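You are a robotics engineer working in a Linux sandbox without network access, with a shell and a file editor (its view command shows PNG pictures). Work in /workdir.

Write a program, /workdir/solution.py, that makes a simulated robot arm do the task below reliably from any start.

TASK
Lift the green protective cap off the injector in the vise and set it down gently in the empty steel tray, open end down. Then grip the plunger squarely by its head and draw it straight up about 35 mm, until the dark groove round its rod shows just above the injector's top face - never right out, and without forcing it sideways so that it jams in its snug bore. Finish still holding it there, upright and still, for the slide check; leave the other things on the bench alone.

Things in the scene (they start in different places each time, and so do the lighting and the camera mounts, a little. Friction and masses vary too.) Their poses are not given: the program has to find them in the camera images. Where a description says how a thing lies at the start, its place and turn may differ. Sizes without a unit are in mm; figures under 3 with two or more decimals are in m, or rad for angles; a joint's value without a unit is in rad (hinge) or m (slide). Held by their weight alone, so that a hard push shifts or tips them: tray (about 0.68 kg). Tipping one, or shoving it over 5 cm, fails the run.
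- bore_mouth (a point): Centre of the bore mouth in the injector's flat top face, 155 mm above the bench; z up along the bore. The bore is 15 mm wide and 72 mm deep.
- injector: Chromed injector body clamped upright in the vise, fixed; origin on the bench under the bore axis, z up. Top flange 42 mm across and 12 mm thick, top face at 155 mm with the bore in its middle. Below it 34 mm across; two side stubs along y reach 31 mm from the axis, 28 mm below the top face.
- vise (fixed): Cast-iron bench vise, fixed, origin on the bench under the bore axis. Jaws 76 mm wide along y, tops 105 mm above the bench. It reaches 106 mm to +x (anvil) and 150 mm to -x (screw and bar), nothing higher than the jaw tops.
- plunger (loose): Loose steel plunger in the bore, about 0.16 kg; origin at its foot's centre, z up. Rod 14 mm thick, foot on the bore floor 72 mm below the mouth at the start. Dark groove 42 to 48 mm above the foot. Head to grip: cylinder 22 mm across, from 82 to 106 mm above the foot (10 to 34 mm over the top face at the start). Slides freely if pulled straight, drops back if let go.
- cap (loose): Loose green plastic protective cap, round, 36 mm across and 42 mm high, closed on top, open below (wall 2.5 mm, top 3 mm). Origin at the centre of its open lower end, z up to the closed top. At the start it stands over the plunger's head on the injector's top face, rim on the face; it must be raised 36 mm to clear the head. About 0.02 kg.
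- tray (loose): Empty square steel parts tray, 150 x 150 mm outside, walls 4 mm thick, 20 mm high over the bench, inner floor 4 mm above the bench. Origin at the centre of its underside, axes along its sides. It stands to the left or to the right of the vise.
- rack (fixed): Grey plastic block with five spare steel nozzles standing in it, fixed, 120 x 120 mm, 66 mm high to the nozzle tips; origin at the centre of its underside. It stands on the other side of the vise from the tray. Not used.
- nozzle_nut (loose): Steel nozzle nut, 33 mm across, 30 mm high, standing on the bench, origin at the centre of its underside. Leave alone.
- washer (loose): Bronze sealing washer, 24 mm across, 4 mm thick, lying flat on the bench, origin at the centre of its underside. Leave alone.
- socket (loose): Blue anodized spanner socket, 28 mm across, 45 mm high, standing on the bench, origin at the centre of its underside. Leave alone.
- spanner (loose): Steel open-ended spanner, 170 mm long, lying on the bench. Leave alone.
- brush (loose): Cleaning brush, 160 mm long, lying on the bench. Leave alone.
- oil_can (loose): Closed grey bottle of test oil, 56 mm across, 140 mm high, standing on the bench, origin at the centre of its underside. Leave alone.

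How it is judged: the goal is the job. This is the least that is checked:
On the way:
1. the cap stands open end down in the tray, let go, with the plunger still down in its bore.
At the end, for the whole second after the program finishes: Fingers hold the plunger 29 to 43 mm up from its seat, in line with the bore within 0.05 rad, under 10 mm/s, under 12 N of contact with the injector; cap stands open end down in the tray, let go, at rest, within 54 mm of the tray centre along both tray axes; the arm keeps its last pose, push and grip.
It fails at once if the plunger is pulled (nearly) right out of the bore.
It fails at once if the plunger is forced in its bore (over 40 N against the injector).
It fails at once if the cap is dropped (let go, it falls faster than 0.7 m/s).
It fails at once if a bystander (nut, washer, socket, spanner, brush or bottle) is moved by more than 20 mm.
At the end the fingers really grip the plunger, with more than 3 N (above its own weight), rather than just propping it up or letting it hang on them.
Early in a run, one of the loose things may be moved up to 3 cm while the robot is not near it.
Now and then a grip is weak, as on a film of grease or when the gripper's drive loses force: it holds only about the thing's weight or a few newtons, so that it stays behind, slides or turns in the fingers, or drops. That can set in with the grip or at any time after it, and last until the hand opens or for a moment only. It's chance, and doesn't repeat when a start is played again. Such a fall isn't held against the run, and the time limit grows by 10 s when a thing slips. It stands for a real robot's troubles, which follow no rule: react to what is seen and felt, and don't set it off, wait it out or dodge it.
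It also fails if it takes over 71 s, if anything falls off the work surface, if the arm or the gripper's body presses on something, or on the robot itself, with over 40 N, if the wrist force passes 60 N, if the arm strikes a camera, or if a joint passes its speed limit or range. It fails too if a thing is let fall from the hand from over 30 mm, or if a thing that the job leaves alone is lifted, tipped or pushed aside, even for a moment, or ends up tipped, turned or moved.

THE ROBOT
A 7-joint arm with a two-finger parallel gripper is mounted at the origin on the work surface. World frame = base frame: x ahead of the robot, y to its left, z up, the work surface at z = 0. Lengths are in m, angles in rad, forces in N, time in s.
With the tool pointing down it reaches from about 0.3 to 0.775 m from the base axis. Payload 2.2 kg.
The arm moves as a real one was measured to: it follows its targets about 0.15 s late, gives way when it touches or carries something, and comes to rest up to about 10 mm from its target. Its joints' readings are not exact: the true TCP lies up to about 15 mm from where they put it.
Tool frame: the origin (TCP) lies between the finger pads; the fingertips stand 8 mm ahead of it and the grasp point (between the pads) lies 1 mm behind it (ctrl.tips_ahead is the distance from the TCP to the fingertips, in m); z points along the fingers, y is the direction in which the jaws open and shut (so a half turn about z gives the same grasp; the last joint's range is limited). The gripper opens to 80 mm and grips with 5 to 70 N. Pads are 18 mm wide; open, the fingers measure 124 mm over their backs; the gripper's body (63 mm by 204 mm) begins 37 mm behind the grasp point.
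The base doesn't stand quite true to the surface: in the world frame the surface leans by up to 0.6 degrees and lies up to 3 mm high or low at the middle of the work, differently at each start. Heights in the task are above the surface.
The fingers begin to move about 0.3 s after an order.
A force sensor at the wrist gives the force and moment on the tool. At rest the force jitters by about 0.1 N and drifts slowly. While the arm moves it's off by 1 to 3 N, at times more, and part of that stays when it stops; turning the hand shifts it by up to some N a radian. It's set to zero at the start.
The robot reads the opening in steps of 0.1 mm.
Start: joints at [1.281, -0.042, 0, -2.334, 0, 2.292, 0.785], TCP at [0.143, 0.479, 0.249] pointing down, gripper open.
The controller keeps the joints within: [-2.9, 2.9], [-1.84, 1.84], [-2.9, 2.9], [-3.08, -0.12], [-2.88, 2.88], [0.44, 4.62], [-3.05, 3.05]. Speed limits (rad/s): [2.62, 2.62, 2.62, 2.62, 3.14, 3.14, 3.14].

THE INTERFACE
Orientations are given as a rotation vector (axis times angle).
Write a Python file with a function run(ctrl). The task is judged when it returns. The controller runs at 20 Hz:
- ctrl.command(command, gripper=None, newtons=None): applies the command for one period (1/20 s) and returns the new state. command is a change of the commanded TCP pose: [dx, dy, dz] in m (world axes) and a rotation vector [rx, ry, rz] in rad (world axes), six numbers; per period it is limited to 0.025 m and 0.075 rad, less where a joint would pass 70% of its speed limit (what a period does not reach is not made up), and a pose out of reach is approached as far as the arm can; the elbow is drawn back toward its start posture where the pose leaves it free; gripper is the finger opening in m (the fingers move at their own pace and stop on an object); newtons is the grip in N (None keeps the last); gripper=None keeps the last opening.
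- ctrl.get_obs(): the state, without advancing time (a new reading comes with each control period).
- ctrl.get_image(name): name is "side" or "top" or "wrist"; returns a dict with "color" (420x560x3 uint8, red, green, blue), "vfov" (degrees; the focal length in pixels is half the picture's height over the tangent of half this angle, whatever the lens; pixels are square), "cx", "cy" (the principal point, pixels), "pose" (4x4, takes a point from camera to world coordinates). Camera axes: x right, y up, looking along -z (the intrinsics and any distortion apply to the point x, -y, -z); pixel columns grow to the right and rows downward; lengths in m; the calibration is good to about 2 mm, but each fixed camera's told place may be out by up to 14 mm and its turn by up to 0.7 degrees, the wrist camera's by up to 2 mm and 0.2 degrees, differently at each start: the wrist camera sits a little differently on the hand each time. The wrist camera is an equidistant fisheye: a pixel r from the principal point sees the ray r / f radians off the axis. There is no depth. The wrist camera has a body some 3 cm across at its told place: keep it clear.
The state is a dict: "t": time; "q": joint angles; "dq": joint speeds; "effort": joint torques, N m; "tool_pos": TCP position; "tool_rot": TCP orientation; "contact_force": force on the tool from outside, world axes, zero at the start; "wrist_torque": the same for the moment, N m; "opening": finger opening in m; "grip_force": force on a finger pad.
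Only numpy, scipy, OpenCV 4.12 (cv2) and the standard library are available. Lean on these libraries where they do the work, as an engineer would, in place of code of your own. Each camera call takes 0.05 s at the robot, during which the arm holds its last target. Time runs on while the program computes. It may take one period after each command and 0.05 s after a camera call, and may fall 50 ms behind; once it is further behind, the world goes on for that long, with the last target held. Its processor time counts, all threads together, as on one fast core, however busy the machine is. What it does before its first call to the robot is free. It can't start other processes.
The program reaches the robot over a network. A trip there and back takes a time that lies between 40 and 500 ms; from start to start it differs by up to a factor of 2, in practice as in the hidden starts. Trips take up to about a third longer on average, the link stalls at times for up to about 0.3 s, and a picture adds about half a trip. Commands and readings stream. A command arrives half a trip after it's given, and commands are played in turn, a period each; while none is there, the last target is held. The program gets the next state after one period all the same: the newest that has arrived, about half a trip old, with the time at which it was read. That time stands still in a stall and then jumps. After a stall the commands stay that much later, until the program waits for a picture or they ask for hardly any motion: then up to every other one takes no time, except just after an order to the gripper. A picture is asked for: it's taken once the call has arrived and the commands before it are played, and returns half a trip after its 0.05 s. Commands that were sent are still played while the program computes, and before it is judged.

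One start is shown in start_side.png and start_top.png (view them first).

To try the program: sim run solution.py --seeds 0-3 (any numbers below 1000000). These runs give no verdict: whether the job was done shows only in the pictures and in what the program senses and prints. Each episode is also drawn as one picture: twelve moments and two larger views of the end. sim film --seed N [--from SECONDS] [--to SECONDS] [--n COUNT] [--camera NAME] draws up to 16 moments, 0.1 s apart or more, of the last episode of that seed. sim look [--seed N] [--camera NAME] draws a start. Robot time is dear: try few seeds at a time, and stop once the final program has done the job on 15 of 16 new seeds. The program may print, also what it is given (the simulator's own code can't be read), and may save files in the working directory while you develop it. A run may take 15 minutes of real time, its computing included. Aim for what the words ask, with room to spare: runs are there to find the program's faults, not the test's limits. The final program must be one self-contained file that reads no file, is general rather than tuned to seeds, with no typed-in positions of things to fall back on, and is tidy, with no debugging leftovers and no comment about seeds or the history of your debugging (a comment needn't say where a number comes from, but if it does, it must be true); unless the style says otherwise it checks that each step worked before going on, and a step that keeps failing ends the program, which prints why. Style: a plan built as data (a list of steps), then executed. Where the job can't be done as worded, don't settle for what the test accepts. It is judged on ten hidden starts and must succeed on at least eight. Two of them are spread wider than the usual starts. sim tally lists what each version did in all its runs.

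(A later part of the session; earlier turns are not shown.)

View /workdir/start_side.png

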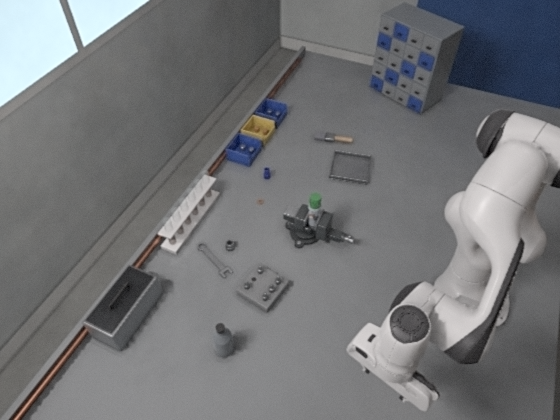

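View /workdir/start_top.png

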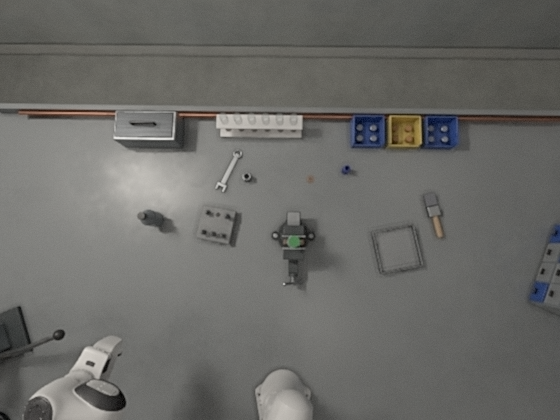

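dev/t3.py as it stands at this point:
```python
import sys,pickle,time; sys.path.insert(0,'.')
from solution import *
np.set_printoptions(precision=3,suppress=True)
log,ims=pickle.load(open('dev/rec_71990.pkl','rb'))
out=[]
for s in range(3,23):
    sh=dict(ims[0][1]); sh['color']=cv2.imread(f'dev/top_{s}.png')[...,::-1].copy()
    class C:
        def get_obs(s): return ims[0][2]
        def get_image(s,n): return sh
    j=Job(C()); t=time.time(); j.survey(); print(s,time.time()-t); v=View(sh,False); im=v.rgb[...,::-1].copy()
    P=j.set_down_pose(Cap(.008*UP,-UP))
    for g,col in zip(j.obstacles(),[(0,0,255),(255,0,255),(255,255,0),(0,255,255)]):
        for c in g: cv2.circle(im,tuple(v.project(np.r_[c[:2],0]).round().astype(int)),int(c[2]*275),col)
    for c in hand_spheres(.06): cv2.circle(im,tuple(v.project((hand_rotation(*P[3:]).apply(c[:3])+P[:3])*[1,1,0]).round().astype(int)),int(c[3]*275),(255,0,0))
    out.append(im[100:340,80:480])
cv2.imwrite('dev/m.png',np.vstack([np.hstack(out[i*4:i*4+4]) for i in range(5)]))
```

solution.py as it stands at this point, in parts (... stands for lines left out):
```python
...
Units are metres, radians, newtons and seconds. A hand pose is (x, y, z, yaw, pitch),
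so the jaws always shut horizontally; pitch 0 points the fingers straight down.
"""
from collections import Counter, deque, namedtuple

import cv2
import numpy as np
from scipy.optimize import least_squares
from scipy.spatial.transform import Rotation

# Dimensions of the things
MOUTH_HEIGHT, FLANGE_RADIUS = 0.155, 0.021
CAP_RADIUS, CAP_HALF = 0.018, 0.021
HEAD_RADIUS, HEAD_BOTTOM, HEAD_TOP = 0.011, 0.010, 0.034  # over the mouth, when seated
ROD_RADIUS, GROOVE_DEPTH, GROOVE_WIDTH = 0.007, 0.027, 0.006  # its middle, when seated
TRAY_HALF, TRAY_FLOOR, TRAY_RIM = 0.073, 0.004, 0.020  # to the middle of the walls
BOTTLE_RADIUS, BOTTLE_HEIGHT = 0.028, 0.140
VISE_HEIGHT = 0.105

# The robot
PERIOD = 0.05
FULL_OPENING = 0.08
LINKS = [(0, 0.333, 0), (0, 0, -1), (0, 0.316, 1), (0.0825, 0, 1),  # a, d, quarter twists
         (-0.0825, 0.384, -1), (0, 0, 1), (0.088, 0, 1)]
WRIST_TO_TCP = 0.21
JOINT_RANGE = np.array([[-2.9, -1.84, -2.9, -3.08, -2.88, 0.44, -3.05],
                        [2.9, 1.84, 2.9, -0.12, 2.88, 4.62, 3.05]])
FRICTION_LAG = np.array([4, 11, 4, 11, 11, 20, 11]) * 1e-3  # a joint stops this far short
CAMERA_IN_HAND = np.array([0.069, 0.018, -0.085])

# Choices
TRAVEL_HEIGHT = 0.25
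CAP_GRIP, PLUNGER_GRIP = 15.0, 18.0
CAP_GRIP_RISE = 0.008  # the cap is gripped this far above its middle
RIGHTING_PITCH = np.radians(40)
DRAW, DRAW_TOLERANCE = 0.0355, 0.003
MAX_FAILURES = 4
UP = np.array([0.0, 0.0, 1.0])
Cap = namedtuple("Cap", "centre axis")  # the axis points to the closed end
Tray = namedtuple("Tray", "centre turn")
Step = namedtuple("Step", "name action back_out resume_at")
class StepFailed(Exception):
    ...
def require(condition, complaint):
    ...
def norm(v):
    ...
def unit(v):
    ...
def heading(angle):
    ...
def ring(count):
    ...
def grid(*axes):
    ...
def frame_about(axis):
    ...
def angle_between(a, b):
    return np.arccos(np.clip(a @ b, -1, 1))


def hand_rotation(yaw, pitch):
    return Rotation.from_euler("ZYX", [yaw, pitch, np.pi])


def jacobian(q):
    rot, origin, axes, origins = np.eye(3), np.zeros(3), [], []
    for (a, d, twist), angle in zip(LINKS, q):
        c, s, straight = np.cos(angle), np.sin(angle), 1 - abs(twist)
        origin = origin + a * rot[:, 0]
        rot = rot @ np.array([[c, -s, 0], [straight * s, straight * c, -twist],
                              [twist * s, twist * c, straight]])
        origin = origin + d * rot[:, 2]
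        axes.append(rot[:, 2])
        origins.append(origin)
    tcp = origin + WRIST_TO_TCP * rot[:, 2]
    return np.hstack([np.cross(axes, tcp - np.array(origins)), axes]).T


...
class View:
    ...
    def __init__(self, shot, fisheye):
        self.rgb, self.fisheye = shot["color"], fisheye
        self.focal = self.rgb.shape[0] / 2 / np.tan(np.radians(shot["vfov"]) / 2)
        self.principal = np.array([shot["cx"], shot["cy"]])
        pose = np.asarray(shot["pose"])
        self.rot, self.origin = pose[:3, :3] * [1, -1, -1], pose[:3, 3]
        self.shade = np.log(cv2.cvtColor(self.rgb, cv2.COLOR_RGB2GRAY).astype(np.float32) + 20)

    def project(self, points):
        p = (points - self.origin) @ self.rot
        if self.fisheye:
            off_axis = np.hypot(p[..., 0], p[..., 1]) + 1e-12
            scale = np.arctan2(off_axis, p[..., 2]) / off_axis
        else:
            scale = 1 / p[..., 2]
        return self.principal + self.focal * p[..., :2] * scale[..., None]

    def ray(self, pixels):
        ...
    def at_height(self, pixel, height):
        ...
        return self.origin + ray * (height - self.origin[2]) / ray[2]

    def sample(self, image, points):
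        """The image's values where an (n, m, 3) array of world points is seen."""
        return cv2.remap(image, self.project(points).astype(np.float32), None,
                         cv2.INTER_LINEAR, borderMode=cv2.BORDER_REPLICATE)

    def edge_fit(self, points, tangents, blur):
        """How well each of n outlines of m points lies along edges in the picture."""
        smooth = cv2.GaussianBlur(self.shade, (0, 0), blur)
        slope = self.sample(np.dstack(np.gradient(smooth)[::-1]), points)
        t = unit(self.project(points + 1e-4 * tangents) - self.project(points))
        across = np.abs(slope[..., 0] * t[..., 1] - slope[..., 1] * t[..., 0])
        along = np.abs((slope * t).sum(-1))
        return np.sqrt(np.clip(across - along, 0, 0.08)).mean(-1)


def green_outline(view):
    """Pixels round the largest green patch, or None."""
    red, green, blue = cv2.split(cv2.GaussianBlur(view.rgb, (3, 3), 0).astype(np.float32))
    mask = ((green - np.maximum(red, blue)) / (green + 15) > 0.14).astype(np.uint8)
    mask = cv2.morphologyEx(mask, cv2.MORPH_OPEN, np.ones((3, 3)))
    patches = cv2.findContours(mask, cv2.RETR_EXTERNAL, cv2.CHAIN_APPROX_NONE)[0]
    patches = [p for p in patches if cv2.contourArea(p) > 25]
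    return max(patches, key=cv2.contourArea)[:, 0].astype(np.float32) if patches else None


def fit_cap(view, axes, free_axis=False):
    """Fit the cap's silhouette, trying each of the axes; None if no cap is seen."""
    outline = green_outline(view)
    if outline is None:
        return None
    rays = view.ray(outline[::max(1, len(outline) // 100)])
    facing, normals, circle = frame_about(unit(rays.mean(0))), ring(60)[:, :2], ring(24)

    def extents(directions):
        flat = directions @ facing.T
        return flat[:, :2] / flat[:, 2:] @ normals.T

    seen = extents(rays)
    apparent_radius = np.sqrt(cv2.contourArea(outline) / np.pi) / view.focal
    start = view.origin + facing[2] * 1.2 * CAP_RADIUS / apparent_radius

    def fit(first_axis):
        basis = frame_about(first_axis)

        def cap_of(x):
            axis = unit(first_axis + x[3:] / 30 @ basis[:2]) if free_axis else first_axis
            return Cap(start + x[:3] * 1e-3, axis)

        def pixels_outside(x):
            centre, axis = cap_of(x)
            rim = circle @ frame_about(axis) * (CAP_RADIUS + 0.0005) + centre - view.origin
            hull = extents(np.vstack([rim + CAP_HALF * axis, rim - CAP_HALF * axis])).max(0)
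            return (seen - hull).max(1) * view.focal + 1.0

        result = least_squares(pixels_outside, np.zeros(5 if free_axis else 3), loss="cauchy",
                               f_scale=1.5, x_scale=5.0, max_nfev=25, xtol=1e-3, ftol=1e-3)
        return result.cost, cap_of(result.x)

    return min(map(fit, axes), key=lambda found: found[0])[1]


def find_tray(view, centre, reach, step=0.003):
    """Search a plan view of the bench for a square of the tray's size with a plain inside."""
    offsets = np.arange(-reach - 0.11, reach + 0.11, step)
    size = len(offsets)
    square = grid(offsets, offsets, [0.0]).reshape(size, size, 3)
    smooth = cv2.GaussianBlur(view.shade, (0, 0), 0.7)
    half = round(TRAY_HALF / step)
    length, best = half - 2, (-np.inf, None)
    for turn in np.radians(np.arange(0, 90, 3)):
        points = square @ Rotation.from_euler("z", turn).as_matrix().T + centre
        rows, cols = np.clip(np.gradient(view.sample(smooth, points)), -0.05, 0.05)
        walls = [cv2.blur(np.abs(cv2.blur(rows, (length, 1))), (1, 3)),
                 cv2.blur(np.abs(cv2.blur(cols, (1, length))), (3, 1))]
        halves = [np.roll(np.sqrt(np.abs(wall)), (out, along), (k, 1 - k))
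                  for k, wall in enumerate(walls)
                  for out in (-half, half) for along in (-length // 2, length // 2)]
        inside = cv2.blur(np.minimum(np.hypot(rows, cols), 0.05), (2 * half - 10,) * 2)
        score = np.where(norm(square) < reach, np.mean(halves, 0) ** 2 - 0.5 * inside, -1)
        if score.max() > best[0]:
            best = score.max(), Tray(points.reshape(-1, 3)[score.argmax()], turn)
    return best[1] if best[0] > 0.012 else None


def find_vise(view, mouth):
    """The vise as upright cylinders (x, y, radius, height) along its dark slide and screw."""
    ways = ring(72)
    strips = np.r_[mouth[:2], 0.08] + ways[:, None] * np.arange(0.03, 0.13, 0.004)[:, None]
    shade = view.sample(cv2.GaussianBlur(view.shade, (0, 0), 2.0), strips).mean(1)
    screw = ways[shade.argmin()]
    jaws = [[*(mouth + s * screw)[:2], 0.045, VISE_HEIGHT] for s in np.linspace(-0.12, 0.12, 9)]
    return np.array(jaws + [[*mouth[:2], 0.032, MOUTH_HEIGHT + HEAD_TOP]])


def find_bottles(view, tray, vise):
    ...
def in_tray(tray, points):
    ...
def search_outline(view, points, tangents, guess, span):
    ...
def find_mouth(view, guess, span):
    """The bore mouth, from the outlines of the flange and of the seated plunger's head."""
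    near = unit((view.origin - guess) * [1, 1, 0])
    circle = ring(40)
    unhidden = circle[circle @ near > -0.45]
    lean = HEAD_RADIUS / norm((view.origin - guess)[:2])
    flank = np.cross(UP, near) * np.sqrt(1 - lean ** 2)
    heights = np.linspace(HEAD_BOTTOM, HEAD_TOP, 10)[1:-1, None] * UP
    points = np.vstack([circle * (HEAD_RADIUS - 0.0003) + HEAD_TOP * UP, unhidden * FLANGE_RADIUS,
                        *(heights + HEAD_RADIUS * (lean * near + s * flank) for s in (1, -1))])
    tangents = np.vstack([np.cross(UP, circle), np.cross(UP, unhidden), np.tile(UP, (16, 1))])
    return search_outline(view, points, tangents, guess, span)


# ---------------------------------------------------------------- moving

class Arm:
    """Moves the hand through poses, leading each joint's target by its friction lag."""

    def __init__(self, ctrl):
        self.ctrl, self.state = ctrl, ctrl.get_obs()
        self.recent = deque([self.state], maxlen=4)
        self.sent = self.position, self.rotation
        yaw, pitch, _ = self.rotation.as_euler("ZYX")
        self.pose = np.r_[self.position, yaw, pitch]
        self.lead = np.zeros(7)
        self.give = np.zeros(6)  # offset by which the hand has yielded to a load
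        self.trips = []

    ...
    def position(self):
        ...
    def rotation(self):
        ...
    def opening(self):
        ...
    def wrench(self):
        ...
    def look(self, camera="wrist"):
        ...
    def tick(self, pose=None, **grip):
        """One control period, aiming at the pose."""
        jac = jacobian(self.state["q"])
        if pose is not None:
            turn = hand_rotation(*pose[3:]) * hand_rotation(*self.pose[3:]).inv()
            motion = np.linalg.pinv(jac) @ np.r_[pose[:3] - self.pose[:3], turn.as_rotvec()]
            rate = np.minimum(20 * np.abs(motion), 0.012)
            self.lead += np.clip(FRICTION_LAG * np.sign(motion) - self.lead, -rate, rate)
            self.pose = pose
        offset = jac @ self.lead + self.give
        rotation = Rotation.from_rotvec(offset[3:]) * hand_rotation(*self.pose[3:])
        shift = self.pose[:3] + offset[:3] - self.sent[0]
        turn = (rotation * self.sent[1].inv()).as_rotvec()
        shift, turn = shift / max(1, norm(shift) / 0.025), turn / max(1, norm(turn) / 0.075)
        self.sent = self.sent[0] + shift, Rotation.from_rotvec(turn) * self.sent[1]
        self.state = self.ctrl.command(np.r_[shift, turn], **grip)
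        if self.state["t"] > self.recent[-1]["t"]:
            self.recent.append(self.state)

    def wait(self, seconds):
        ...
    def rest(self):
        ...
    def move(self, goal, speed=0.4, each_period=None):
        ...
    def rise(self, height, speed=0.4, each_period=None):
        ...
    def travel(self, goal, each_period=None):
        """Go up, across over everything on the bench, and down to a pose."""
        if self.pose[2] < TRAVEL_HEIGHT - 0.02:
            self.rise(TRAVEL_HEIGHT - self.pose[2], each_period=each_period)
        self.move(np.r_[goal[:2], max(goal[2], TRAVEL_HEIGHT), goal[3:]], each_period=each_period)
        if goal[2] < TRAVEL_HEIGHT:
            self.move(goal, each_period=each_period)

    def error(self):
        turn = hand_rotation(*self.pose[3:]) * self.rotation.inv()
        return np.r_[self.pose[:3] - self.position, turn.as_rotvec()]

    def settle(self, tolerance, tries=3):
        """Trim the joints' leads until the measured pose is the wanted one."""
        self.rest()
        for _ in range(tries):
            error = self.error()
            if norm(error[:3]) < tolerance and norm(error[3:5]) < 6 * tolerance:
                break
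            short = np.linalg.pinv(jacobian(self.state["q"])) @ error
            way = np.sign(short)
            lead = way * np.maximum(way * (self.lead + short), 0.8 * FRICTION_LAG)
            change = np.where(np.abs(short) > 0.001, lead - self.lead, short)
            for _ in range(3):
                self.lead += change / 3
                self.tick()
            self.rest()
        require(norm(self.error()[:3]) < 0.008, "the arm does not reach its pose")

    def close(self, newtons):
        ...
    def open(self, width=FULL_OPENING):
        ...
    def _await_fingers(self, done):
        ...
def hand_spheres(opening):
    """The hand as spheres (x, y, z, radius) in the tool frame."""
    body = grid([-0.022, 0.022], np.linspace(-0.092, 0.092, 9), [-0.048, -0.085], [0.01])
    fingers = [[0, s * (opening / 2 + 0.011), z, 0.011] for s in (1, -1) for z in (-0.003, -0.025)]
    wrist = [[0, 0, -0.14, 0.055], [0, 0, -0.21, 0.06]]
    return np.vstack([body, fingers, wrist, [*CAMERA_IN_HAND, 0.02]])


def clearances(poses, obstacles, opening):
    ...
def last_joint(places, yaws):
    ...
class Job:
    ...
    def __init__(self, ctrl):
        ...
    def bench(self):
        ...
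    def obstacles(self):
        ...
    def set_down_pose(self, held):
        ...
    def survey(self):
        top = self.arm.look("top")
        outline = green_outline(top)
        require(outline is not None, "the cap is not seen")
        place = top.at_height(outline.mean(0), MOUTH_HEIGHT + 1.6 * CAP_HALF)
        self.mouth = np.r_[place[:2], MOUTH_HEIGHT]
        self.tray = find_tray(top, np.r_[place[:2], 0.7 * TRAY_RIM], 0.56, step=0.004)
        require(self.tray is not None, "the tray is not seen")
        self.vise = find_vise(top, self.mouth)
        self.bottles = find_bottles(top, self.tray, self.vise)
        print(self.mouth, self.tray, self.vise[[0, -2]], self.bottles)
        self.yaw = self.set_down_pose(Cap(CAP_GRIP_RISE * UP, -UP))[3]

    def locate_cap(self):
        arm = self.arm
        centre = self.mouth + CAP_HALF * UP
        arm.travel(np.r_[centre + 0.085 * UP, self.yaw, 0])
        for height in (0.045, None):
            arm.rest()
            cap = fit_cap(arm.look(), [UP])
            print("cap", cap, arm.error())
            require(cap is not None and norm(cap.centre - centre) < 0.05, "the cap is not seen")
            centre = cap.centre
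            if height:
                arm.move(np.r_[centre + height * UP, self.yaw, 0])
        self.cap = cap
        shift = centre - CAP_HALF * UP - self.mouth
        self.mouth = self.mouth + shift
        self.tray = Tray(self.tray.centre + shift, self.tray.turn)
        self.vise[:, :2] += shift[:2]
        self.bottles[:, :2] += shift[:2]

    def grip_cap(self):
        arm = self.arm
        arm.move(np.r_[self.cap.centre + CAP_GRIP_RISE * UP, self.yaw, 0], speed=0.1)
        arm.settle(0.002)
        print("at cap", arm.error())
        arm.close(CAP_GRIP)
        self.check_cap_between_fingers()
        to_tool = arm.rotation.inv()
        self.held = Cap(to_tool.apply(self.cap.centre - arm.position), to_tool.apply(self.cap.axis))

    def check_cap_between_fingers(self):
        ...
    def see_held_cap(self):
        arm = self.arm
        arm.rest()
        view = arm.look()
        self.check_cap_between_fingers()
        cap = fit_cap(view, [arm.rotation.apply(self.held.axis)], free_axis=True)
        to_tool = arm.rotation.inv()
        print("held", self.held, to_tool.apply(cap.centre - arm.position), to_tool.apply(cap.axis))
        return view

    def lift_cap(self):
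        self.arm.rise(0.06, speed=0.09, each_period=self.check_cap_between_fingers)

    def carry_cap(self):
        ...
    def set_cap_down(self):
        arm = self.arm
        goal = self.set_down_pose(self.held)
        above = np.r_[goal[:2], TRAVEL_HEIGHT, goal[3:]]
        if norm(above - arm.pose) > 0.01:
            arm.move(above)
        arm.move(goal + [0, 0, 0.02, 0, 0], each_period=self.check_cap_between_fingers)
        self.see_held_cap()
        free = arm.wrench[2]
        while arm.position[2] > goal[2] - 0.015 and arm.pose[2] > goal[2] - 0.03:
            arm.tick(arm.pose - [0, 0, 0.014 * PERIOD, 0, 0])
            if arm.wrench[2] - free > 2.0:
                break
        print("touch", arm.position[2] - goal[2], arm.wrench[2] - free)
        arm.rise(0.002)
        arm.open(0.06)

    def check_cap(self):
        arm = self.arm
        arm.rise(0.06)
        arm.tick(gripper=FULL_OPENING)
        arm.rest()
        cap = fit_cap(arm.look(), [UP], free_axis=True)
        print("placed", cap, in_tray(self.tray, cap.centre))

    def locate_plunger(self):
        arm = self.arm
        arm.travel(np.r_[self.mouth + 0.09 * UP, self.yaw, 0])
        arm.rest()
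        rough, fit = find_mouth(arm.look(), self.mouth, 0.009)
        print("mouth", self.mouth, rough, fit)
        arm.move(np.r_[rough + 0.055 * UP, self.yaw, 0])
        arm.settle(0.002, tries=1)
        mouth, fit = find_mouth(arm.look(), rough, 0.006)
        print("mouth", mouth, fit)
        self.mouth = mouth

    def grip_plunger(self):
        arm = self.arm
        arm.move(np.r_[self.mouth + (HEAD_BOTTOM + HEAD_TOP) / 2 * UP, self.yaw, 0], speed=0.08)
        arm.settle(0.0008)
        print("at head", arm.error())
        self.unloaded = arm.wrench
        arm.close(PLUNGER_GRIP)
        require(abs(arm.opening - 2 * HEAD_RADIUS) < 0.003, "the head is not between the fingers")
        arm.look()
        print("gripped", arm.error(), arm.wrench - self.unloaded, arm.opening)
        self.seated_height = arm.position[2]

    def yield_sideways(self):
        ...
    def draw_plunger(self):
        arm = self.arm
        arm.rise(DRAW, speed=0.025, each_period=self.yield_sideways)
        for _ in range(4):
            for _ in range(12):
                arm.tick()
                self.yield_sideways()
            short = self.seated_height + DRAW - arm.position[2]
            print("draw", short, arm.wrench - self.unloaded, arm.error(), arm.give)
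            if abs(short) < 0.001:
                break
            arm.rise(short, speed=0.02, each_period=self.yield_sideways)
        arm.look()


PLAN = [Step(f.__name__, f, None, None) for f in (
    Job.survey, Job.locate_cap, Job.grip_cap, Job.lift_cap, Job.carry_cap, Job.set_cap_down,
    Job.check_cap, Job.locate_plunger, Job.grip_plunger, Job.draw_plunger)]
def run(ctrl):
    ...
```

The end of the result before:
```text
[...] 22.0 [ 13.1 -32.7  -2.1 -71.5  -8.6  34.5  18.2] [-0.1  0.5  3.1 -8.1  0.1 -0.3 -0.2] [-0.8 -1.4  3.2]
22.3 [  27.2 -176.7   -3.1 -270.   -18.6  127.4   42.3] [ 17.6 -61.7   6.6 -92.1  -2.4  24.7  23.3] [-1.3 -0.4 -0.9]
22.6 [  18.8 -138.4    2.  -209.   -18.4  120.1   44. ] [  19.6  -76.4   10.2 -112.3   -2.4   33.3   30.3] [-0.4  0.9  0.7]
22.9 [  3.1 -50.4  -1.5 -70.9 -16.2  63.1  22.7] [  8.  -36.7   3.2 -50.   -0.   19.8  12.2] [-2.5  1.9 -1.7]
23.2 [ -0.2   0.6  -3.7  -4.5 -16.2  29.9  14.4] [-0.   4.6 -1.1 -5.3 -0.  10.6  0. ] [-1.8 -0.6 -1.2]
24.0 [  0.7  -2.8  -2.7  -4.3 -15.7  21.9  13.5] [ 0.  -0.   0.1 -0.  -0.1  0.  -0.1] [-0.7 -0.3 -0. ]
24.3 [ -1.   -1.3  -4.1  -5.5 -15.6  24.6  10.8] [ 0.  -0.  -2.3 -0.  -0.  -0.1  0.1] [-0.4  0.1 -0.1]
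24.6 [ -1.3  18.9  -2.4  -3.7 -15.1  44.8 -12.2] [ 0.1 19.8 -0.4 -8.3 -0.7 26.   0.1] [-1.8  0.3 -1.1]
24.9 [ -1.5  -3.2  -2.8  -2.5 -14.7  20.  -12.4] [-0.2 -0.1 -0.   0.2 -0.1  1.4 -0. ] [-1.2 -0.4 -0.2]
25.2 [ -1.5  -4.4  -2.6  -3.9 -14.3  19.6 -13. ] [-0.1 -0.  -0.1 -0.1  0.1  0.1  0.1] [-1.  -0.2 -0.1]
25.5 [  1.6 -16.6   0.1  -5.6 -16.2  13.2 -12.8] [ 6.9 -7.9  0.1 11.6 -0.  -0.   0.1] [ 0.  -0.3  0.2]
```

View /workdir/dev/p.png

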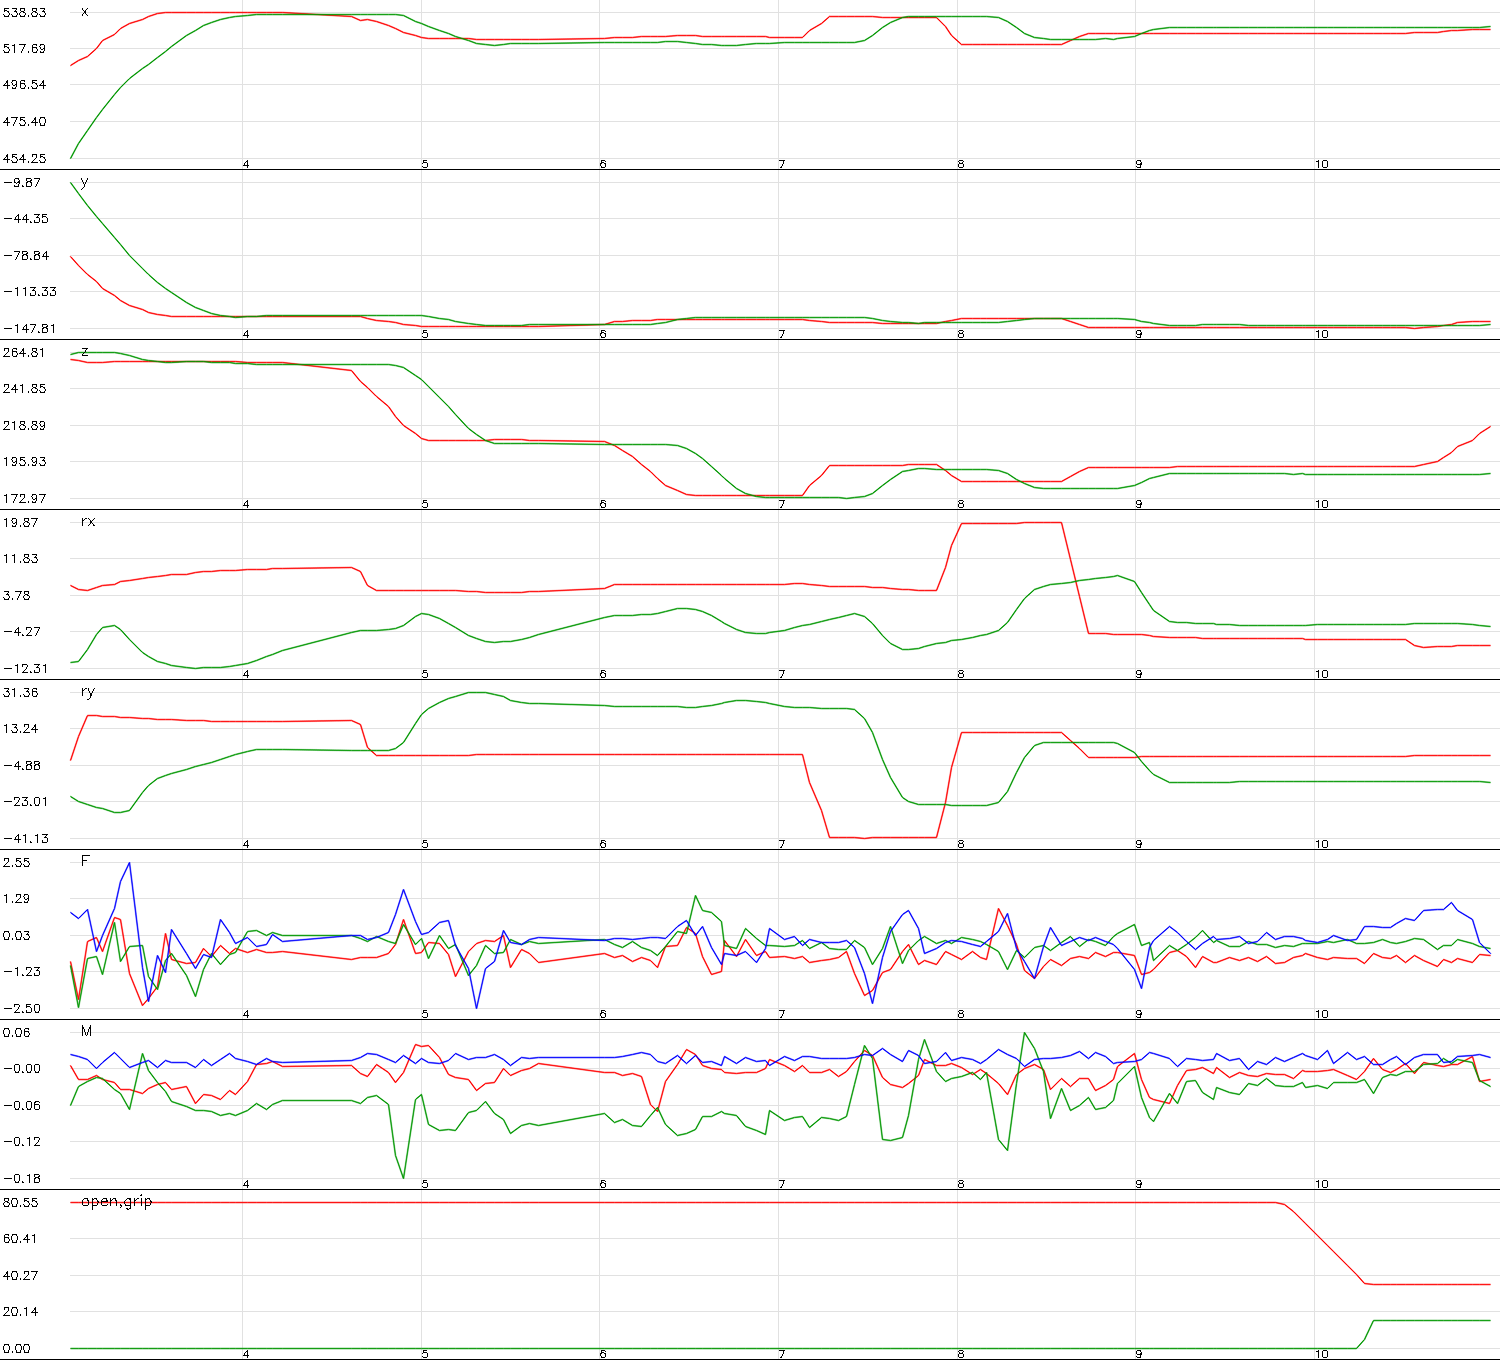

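```bash
cd /workdir && cp dev/rec_71990.pkl dev/rec_9.pkl && cat > dev/t4.py <<'E'
import sys,pickle,time; sys.path.insert(0,'.')
from solution import *
np.set_printoptions(precision=1,suppress=True)
log,ims=pickle.load(open(f'dev/rec_{sys.argv[1]}.pkl','rb')); L=[]
for i in map(int,sys.argv[2:]):
    v=View(ims[i][1],True); o=ims[i][2]; c=green_outline(v); im=v.rgb[...,::-1].copy()
    for fa in (False,True):
        t=time.time(); cap=fit_cap(v,[UP],fa); print(i,cap.centre*1e3,cap.axis*57,Rotation.from_rotvec(o['tool_rot']).inv().apply(cap.centre-o['tool_pos'])*1e3,round(time.time()-t,2))
    im=cv2.resize(im,None,fx=2,fy=2); cv2.polylines(im,[(c*2+.5).astype(np.int32)],True,(0,0,255))
    for s in(1,-1): cv2.polylines(im,[(v.project(ring(24)@frame_about(cap.axis)*.018+cap.centre+s*.021*cap.axis)*2+.5).astype(np.int32)],True,(255,0,0))
    L.append(im[280:800,250:750])
while len(L)%3: L.append(L[0]*0)
cv2.imwrite('dev/m.png',np.vstack([np.hstack(L[i:i+3]) for i in range(0,len(L),3)]))
E
python3 dev/t4.py 9 1 2 3 4 5
```

View /workdir/dev/m.png

```text
1 [ 525.5 -142.9  173. ] [ 0.  0. 57.] [-0.3 13.5 83.7] 0.03
1 [ 526.1 -144.3  176.2] [ 2.1 -3.5 56.9] [ 1.3 13.6 80.6] 0.04
2 [ 526.6 -140.4  175.5] [ 0.  0. 57.] [-0.7 -7.9 31.2] 0.04
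2 [ 526.  -137.5  172.8] [-0.4 10.4 56. ] [-3.5 -8.8 33.9] 0.04
3 [ 613.6 -301.9  222. ] [ 0.  0. 57.] [-12.1  -0.1  22.5] 0.03
3 [ 615.5 -304.9  230.3] [ 4.5  3.9 56.7] [-8.5 -0.2 14.2] 0.05
4 [ 637.5 -298.    14.9] [ 0.  0. 57.] [-17.7  -2.3  33.5] 0.03
4 [ 637.8 -296.9   14.6] [-5.9  3.9 56.6] [-18.6  -3.1  33.7] 0.03
5 [ 642.5 -300.2  -11.7] [ 0.  0. 57.] [-15.   -4.3 102.8] 0.02
5 [ 643.2 -301.3   -7.3] [ 4.3  1.7 56.8] [-13.8  -4.3  98.4] 0.05
```

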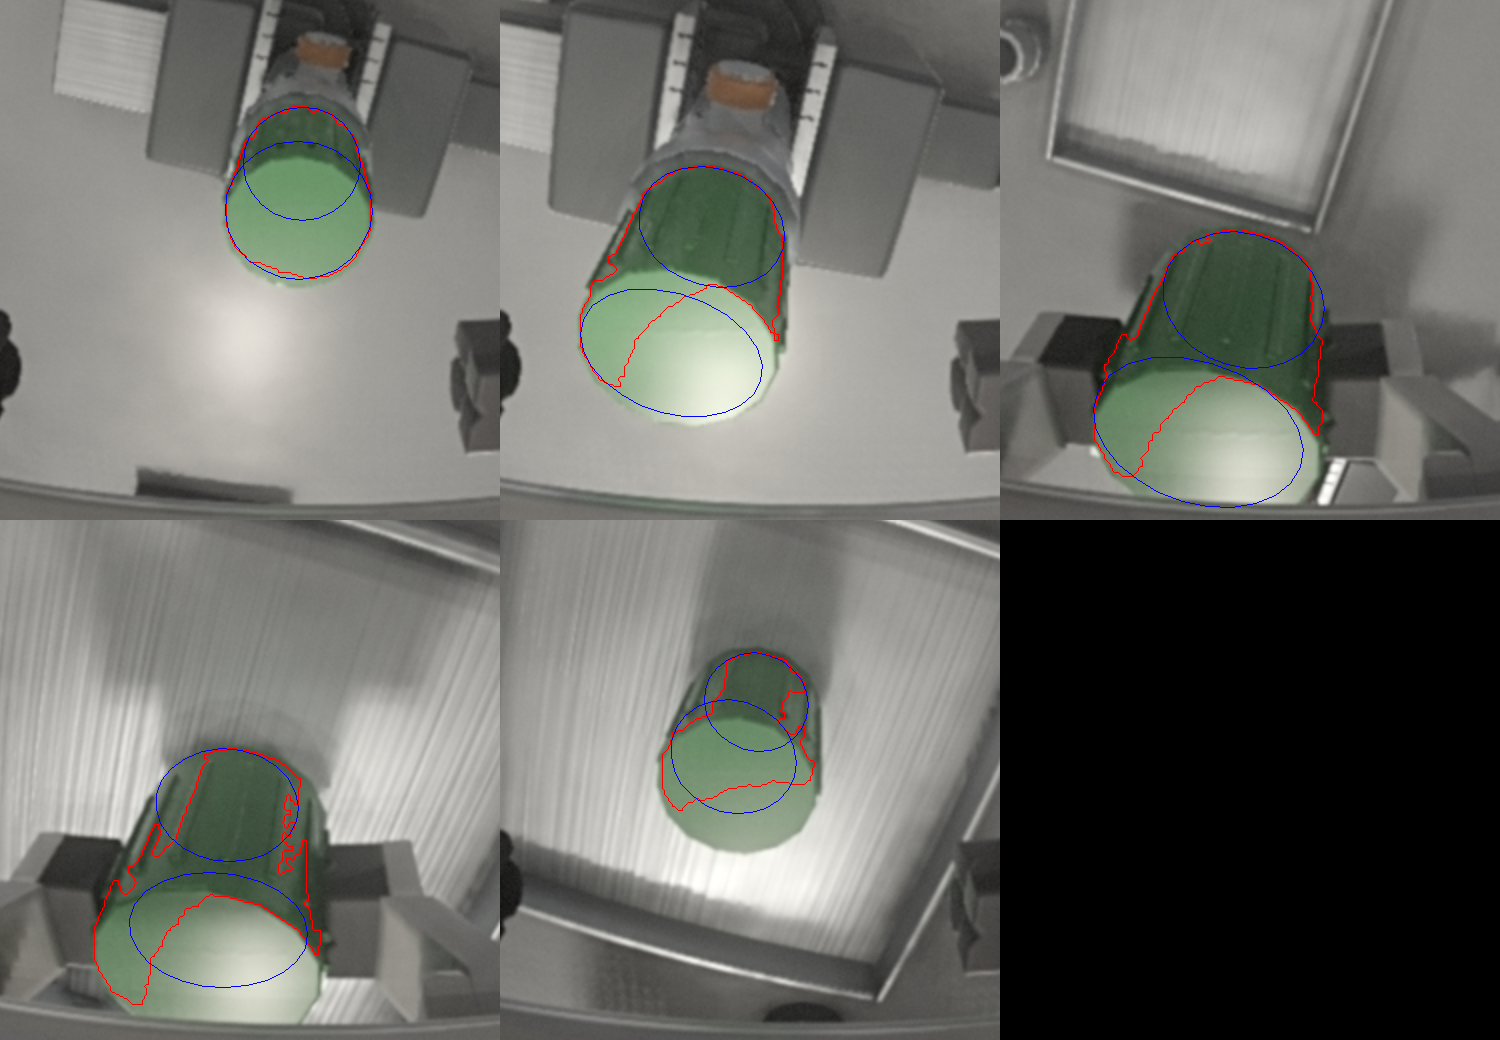

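```bash
cd /workdir && python3 - <<'E'
s=open('solution.py').read()
def sub(a,b,new):
    global s
    i=s.index(a); j=s.index(b,i); s=s[:i]+new+s[j:]
s=s.replace("import least_squares","import differential_evolution")
sub("LINKS = ","WRIST_TO_TCP","")
sub("JOINT_RANGE = ","CAMERA_IN_HAND","")
sub("def jacobian","# -----","")
s=s.replace('''+ 20)

    def project''','''+ 20)
        red, green, blue = cv2.split(cv2.GaussianBlur(self.rgb, (3, 3), 0).astype(np.float32))
        tint = np.minimum(green - (red + blue) / 2, 2 * (green - np.maximum(red, blue))) / (green + 15)
        self.green = tint - np.median(tint[::8, ::8])
        self.slopes = {}

    def project''')
sub("    def edge_fit","def find_tray",'''    def edge_fit(self, points, tangents, blur):
        """How well each of n outlines of m points lies along edges of shade or of green."""
        if blur not in self.slopes:
            layers = [cv2.GaussianBlur(layer, (0, 0), blur)
                      for layer in (self.shade, 2 * np.clip(self.green, 0.02, 0.14))]
            self.slopes[blur] = np.dstack([d for layer in layers for d in np.gradient(layer)[::-1]])
        slope = self.sample(self.slopes[blur], points)
        pixels = self.project(points)
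        t = unit(self.project(points + 1e-4 * tangents) - pixels)
        dx, dy, tx, ty = slope[..., ::2], slope[..., 1::2], t[..., :1], t[..., 1:]
        contrast = np.maximum(np.abs(dx * ty - dy * tx) - np.abs(dx * tx + dy * ty), 0).sum(-1)
        return np.sqrt(np.minimum(contrast, 0.12 / blur)).mean(-1)


def green_outline(view):
    """Corners of the convex hull of the largest green patch, or None."""
    mask = cv2.morphologyEx((view.green > 0.11).astype(np.uint8), cv2.MORPH_OPEN, np.ones((3, 3)))
    patches = cv2.findContours(mask, cv2.RETR_EXTERNAL, cv2.CHAIN_APPROX_NONE)[0]
    patches = [p for p in patches if cv2.contourArea(p) > 25]
    if not patches:
        return None
    return cv2.convexHull(max(patches, key=cv2.contourArea))[:, 0].astype(np.float32)


def middle_of(outline):
    moments = cv2.moments(outline)
    return np.array([moments["m10"], moments["m01"]]) / moments["m00"]


def cap_edges(eye, centres, axes):
    """Points and tangents on the visible edges of n caps: near rim, far rim, both flanks."""
    to_eye = eye - centres
    along = (to_eye * axes).sum(-1, keepdims=True)
    near = unit(to_eye - along * axes)[:, None]
    graze = np.arccos(np.minimum(CAP_RADIUS / norm(to_eye - along * axes), 1))[:, None]
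    axes = (axes * np.sign(along))[:, None]
    flank = np.linspace(-0.8, 0.8, 6)
    angles = np.hstack([np.tile(np.arange(28) * np.pi / 14, (len(centres), 1)),
                        graze * np.r_[np.linspace(-1, 1, 12), np.ones(6), -np.ones(6)]])[..., None]
    heights = np.r_[np.ones(28), -np.ones(12), flank, flank][:, None] * CAP_HALF
    outward = near * np.cos(angles) + np.cross(axes, near) * np.sin(angles)
    tangents = np.cross(axes, outward)
    tangents[:, -12:] = axes
    return centres[:, None] + CAP_RADIUS * outward + heights * axes, tangents


def fit_cap(view, axis, tilt=0.0):
    """The cap whose edges best fit the picture and enclose its green patch, or None.

    Its axis may lean from the given one by up to about the tilt. Glare can wash the
    green out, so a patch smaller than the cap counts for little.
    """
    outline = green_outline(view)
    if outline is None:
        return None
    sight, basis = frame_about(view.ray(middle_of(outline))), frame_about(axis)
    distance = 1.25 * CAP_RADIUS * view.focal / np.sqrt(cv2.contourArea(outline) / np.pi)
    ways = ring(16)[:, :2].T
    seen = (outline @ ways).max(0)

    def caps_of(x):
        x = np.atleast_2d(x.T)
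        return view.origin + x[:, :3] @ sight, Rotation.from_rotvec(x[:, 3:] @ basis[:2]).apply(axis)

    def cost(x, blur):
        points, tangents = cap_edges(view.origin, *caps_of(x))
        spill = (seen - (view.project(points) @ ways).max(1)) * distance / view.focal / CAP_RADIUS
        return (np.maximum(spill, -0.15 * spill).mean(1) - view.edge_fit(points, tangents, blur))

    best = np.array([0, 0, 0.95 * distance, 0, 0])
    reach = np.array([0.012, 0.012, 0.3 * distance, tilt + 1e-6, tilt + 1e-6])
    for blur, rounds in ((2.0, 30), (1.0, 15)):
        best = differential_evolution(cost, np.c_[best - reach, best + reach], args=(blur,), x0=best,
                                      popsize=12, maxiter=rounds, tol=0, recombination=0.9, rng=0,
                                      polish=False, vectorized=True, updating="deferred").x
        reach = np.minimum(reach, [0.002, 0.002, 0.04 * distance, 0.12, 0.12])
    centres, axes = caps_of(best)
    return Cap(centres[0], axes[0])


''')
sub("    ways = ring(72)","    jaws = ",'''    ways = ring(72)
    strips = np.r_[mouth[:2], 0.075] + ways[:, None] * np.arange(0.06, 0.125, 0.004)[:, None]
    beside = 0.03 * np.cross(UP, ways)[:, None]
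    smooth = cv2.GaussianBlur(view.shade, (0, 0), 1.5)
    left, middle, right = (view.sample(smooth, strips + s * beside).mean(1) for s in (1, 0, -1))
    screw = ways[(np.minimum(left, right) - 1.5 * middle).argmax()]
''')
s=s.replace("outline.mean(0), MOUTH","middle_of(outline), MOUTH")
s=s.replace('''"""Moves the hand through poses, leading each joint's target by its friction lag."""''','''"""Moves the hand through poses, trimming its target for what friction holds back."""''')
sub("        self.lead = np.zeros(7)","        self.trips = []","        self.trim = np.zeros(6)  # shift and turn from the wanted pose to the target sent\n")
sub("    def tick(","        turn = (rotation * self.sent",'''    def tick(self, **grip):
        """One control period, aiming at the wanted pose."""
        rotation = Rotation.from_rotvec(self.trim[3:]) * hand_rotation(*self.pose[3:])
        shift = self.pose[:3] + self.trim[:3] - self.sent[0]
''')
sub("    def move(","    def error(",'''    def move(self, goal, speed=0.4, keep_trim=1.0, each_period=None):
        """Go straight to a pose, easing in and out; the trim is scaled as the move begins."""
        start, change = self.pose, goal - self.pose
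        retrim = (keep_trim - 1) * self.trim / 5
        distance, turn = norm(change[:3]), norm(change[3:])
        seconds = max(1.5 * distance / speed, np.sqrt(6 * distance), 1.5 * turn / 1.1, 0.25)
        for count, u in enumerate(np.linspace(0, 1, int(np.ceil(seconds / PERIOD)) + 1)[1:]):
            self.pose = start + change * u * u * (3 - 2 * u)
            self.trim += retrim * (count < 5)
            self.tick()
            if each_period:
                each_period()

    def rise(self, height, **how):
        self.move(self.pose + [0, 0, height, 0, 0], **how)

    def travel(self, goal, each_period=None):
        """Go up, across over everything on the bench, and down to a pose."""
        if self.pose[2] < TRAVEL_HEIGHT - 0.02:
            self.rise(TRAVEL_HEIGHT - self.pose[2], keep_trim=0, each_period=each_period)
        over = np.r_[goal[:2], max(goal[2], TRAVEL_HEIGHT), goal[3:]]
        self.move(over, keep_trim=0, each_period=each_period)
        if goal[2] < TRAVEL_HEIGHT:
            self.move(goal, each_period=each_period)

''')
sub('''        """Trim the joints''',"            self.rest()\n        require",'''        """Trim the target until the measured pose is the wanted one."""
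        self.rest()
        for _ in range(tries):
            error = self.error()
            print("  settle", error * 1e3)
            if norm(error[:3]) < tolerance and norm(error[3:5]) < 6 * tolerance:
                break
            for _ in range(5):
                self.trim += error / 5
                self.tick()
''')
s=s.replace("fit_cap(arm.look(), [UP])","fit_cap(arm.look(), UP)").replace("[arm.rotation.apply(self.held.axis)], free_axis=True","arm.rotation.apply(self.held.axis), 0.6").replace("[UP], free_axis=True","UP, 0.6")
s=s.replace("            arm.tick(arm.pose - [0, 0, 0.014 * PERIOD, 0, 0])\n","            arm.pose = arm.pose - [0, 0, 0.014 * PERIOD, 0, 0]\n            arm.tick()\n")
s=s.replace("arm.give","arm.trim").replace("arm.rise(DRAW, speed=0.025,","arm.rise(DRAW, speed=0.025, keep_trim=-0.7,").replace("rise(0.06, speed=0.09,","rise(0.06, speed=0.09, keep_trim=-0.7,")
s=s.replace("arm.move(np.r_[centre + height * UP, self.yaw, 0])","arm.move(np.r_[centre + height * UP, self.yaw, 0], speed=0.08)\n                arm.settle(0.003, tries=1)")
s=s.replace("0.055 * UP, self.yaw, 0])","0.055 * UP, self.yaw, 0], speed=0.06)").replace("self.yaw, 0], speed=0.08)\n        arm.settle(0.0008)","self.yaw, 0], speed=0.06)\n        arm.settle(0.001)").replace("speed=0.1)","speed=0.08)")
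open('solution.py','w').write(s)
E
sed -i 's/for fa in (False,True)/for fa in (0,0.6)/; s/fit_cap(v,\[UP\],fa)/fit_cap(v,UP,fa)/' dev/t4.py; python3 dev/t4.py 9 1 2 3 4 5; cp dev/m.png dev/p.png;  python3 dev/t3.py >/dev/null
```

View /workdir/dev/p.png

View /workdir/dev/m.png

```text
1 [ 527.2 -146.4  182.7] [-0. -0. 57.] [ 3.7 13.8 74. ] 0.37
1 [ 526.4 -144.3  178.6] [-1.4  2.2 56.9] [ 1.4 13.4 78.2] 0.29
2 [ 527.4 -144.4  182. ] [-0. -0. 57.] [ 3.1 -6.5 24.6] 0.36
2 [ 526.9 -142.9  180.7] [-0.8  3.2 56.9] [ 1.6 -6.8 26. ] 0.38
3 [ 616.4 -311.3  239.8] [-0.  0. 57.] [-2.5  2.3  4.7] 0.37
3 [ 616.2 -309.3  236.9] [ 1.5  4.4 56.8] [-4.3  1.4  7.6] 0.33
4 [ 642.1 -312.6   42.3] [ 0. -0. 57.] [-3.   1.3  6. ] 0.33
4 [ 641.4 -311.3   40.6] [ 0.8  4.1 56.8] [-4.5  1.3  7.7] 0.31
5 [ 647.  -316.5   32.3] [ 0.  0. 57.] [ 0.9  0.5 58.7] 0.36
5 [ 646.6 -315.2   31. ] [-0.9  3.5 56.9] [-0.4  0.2 60. ] 0.32
```

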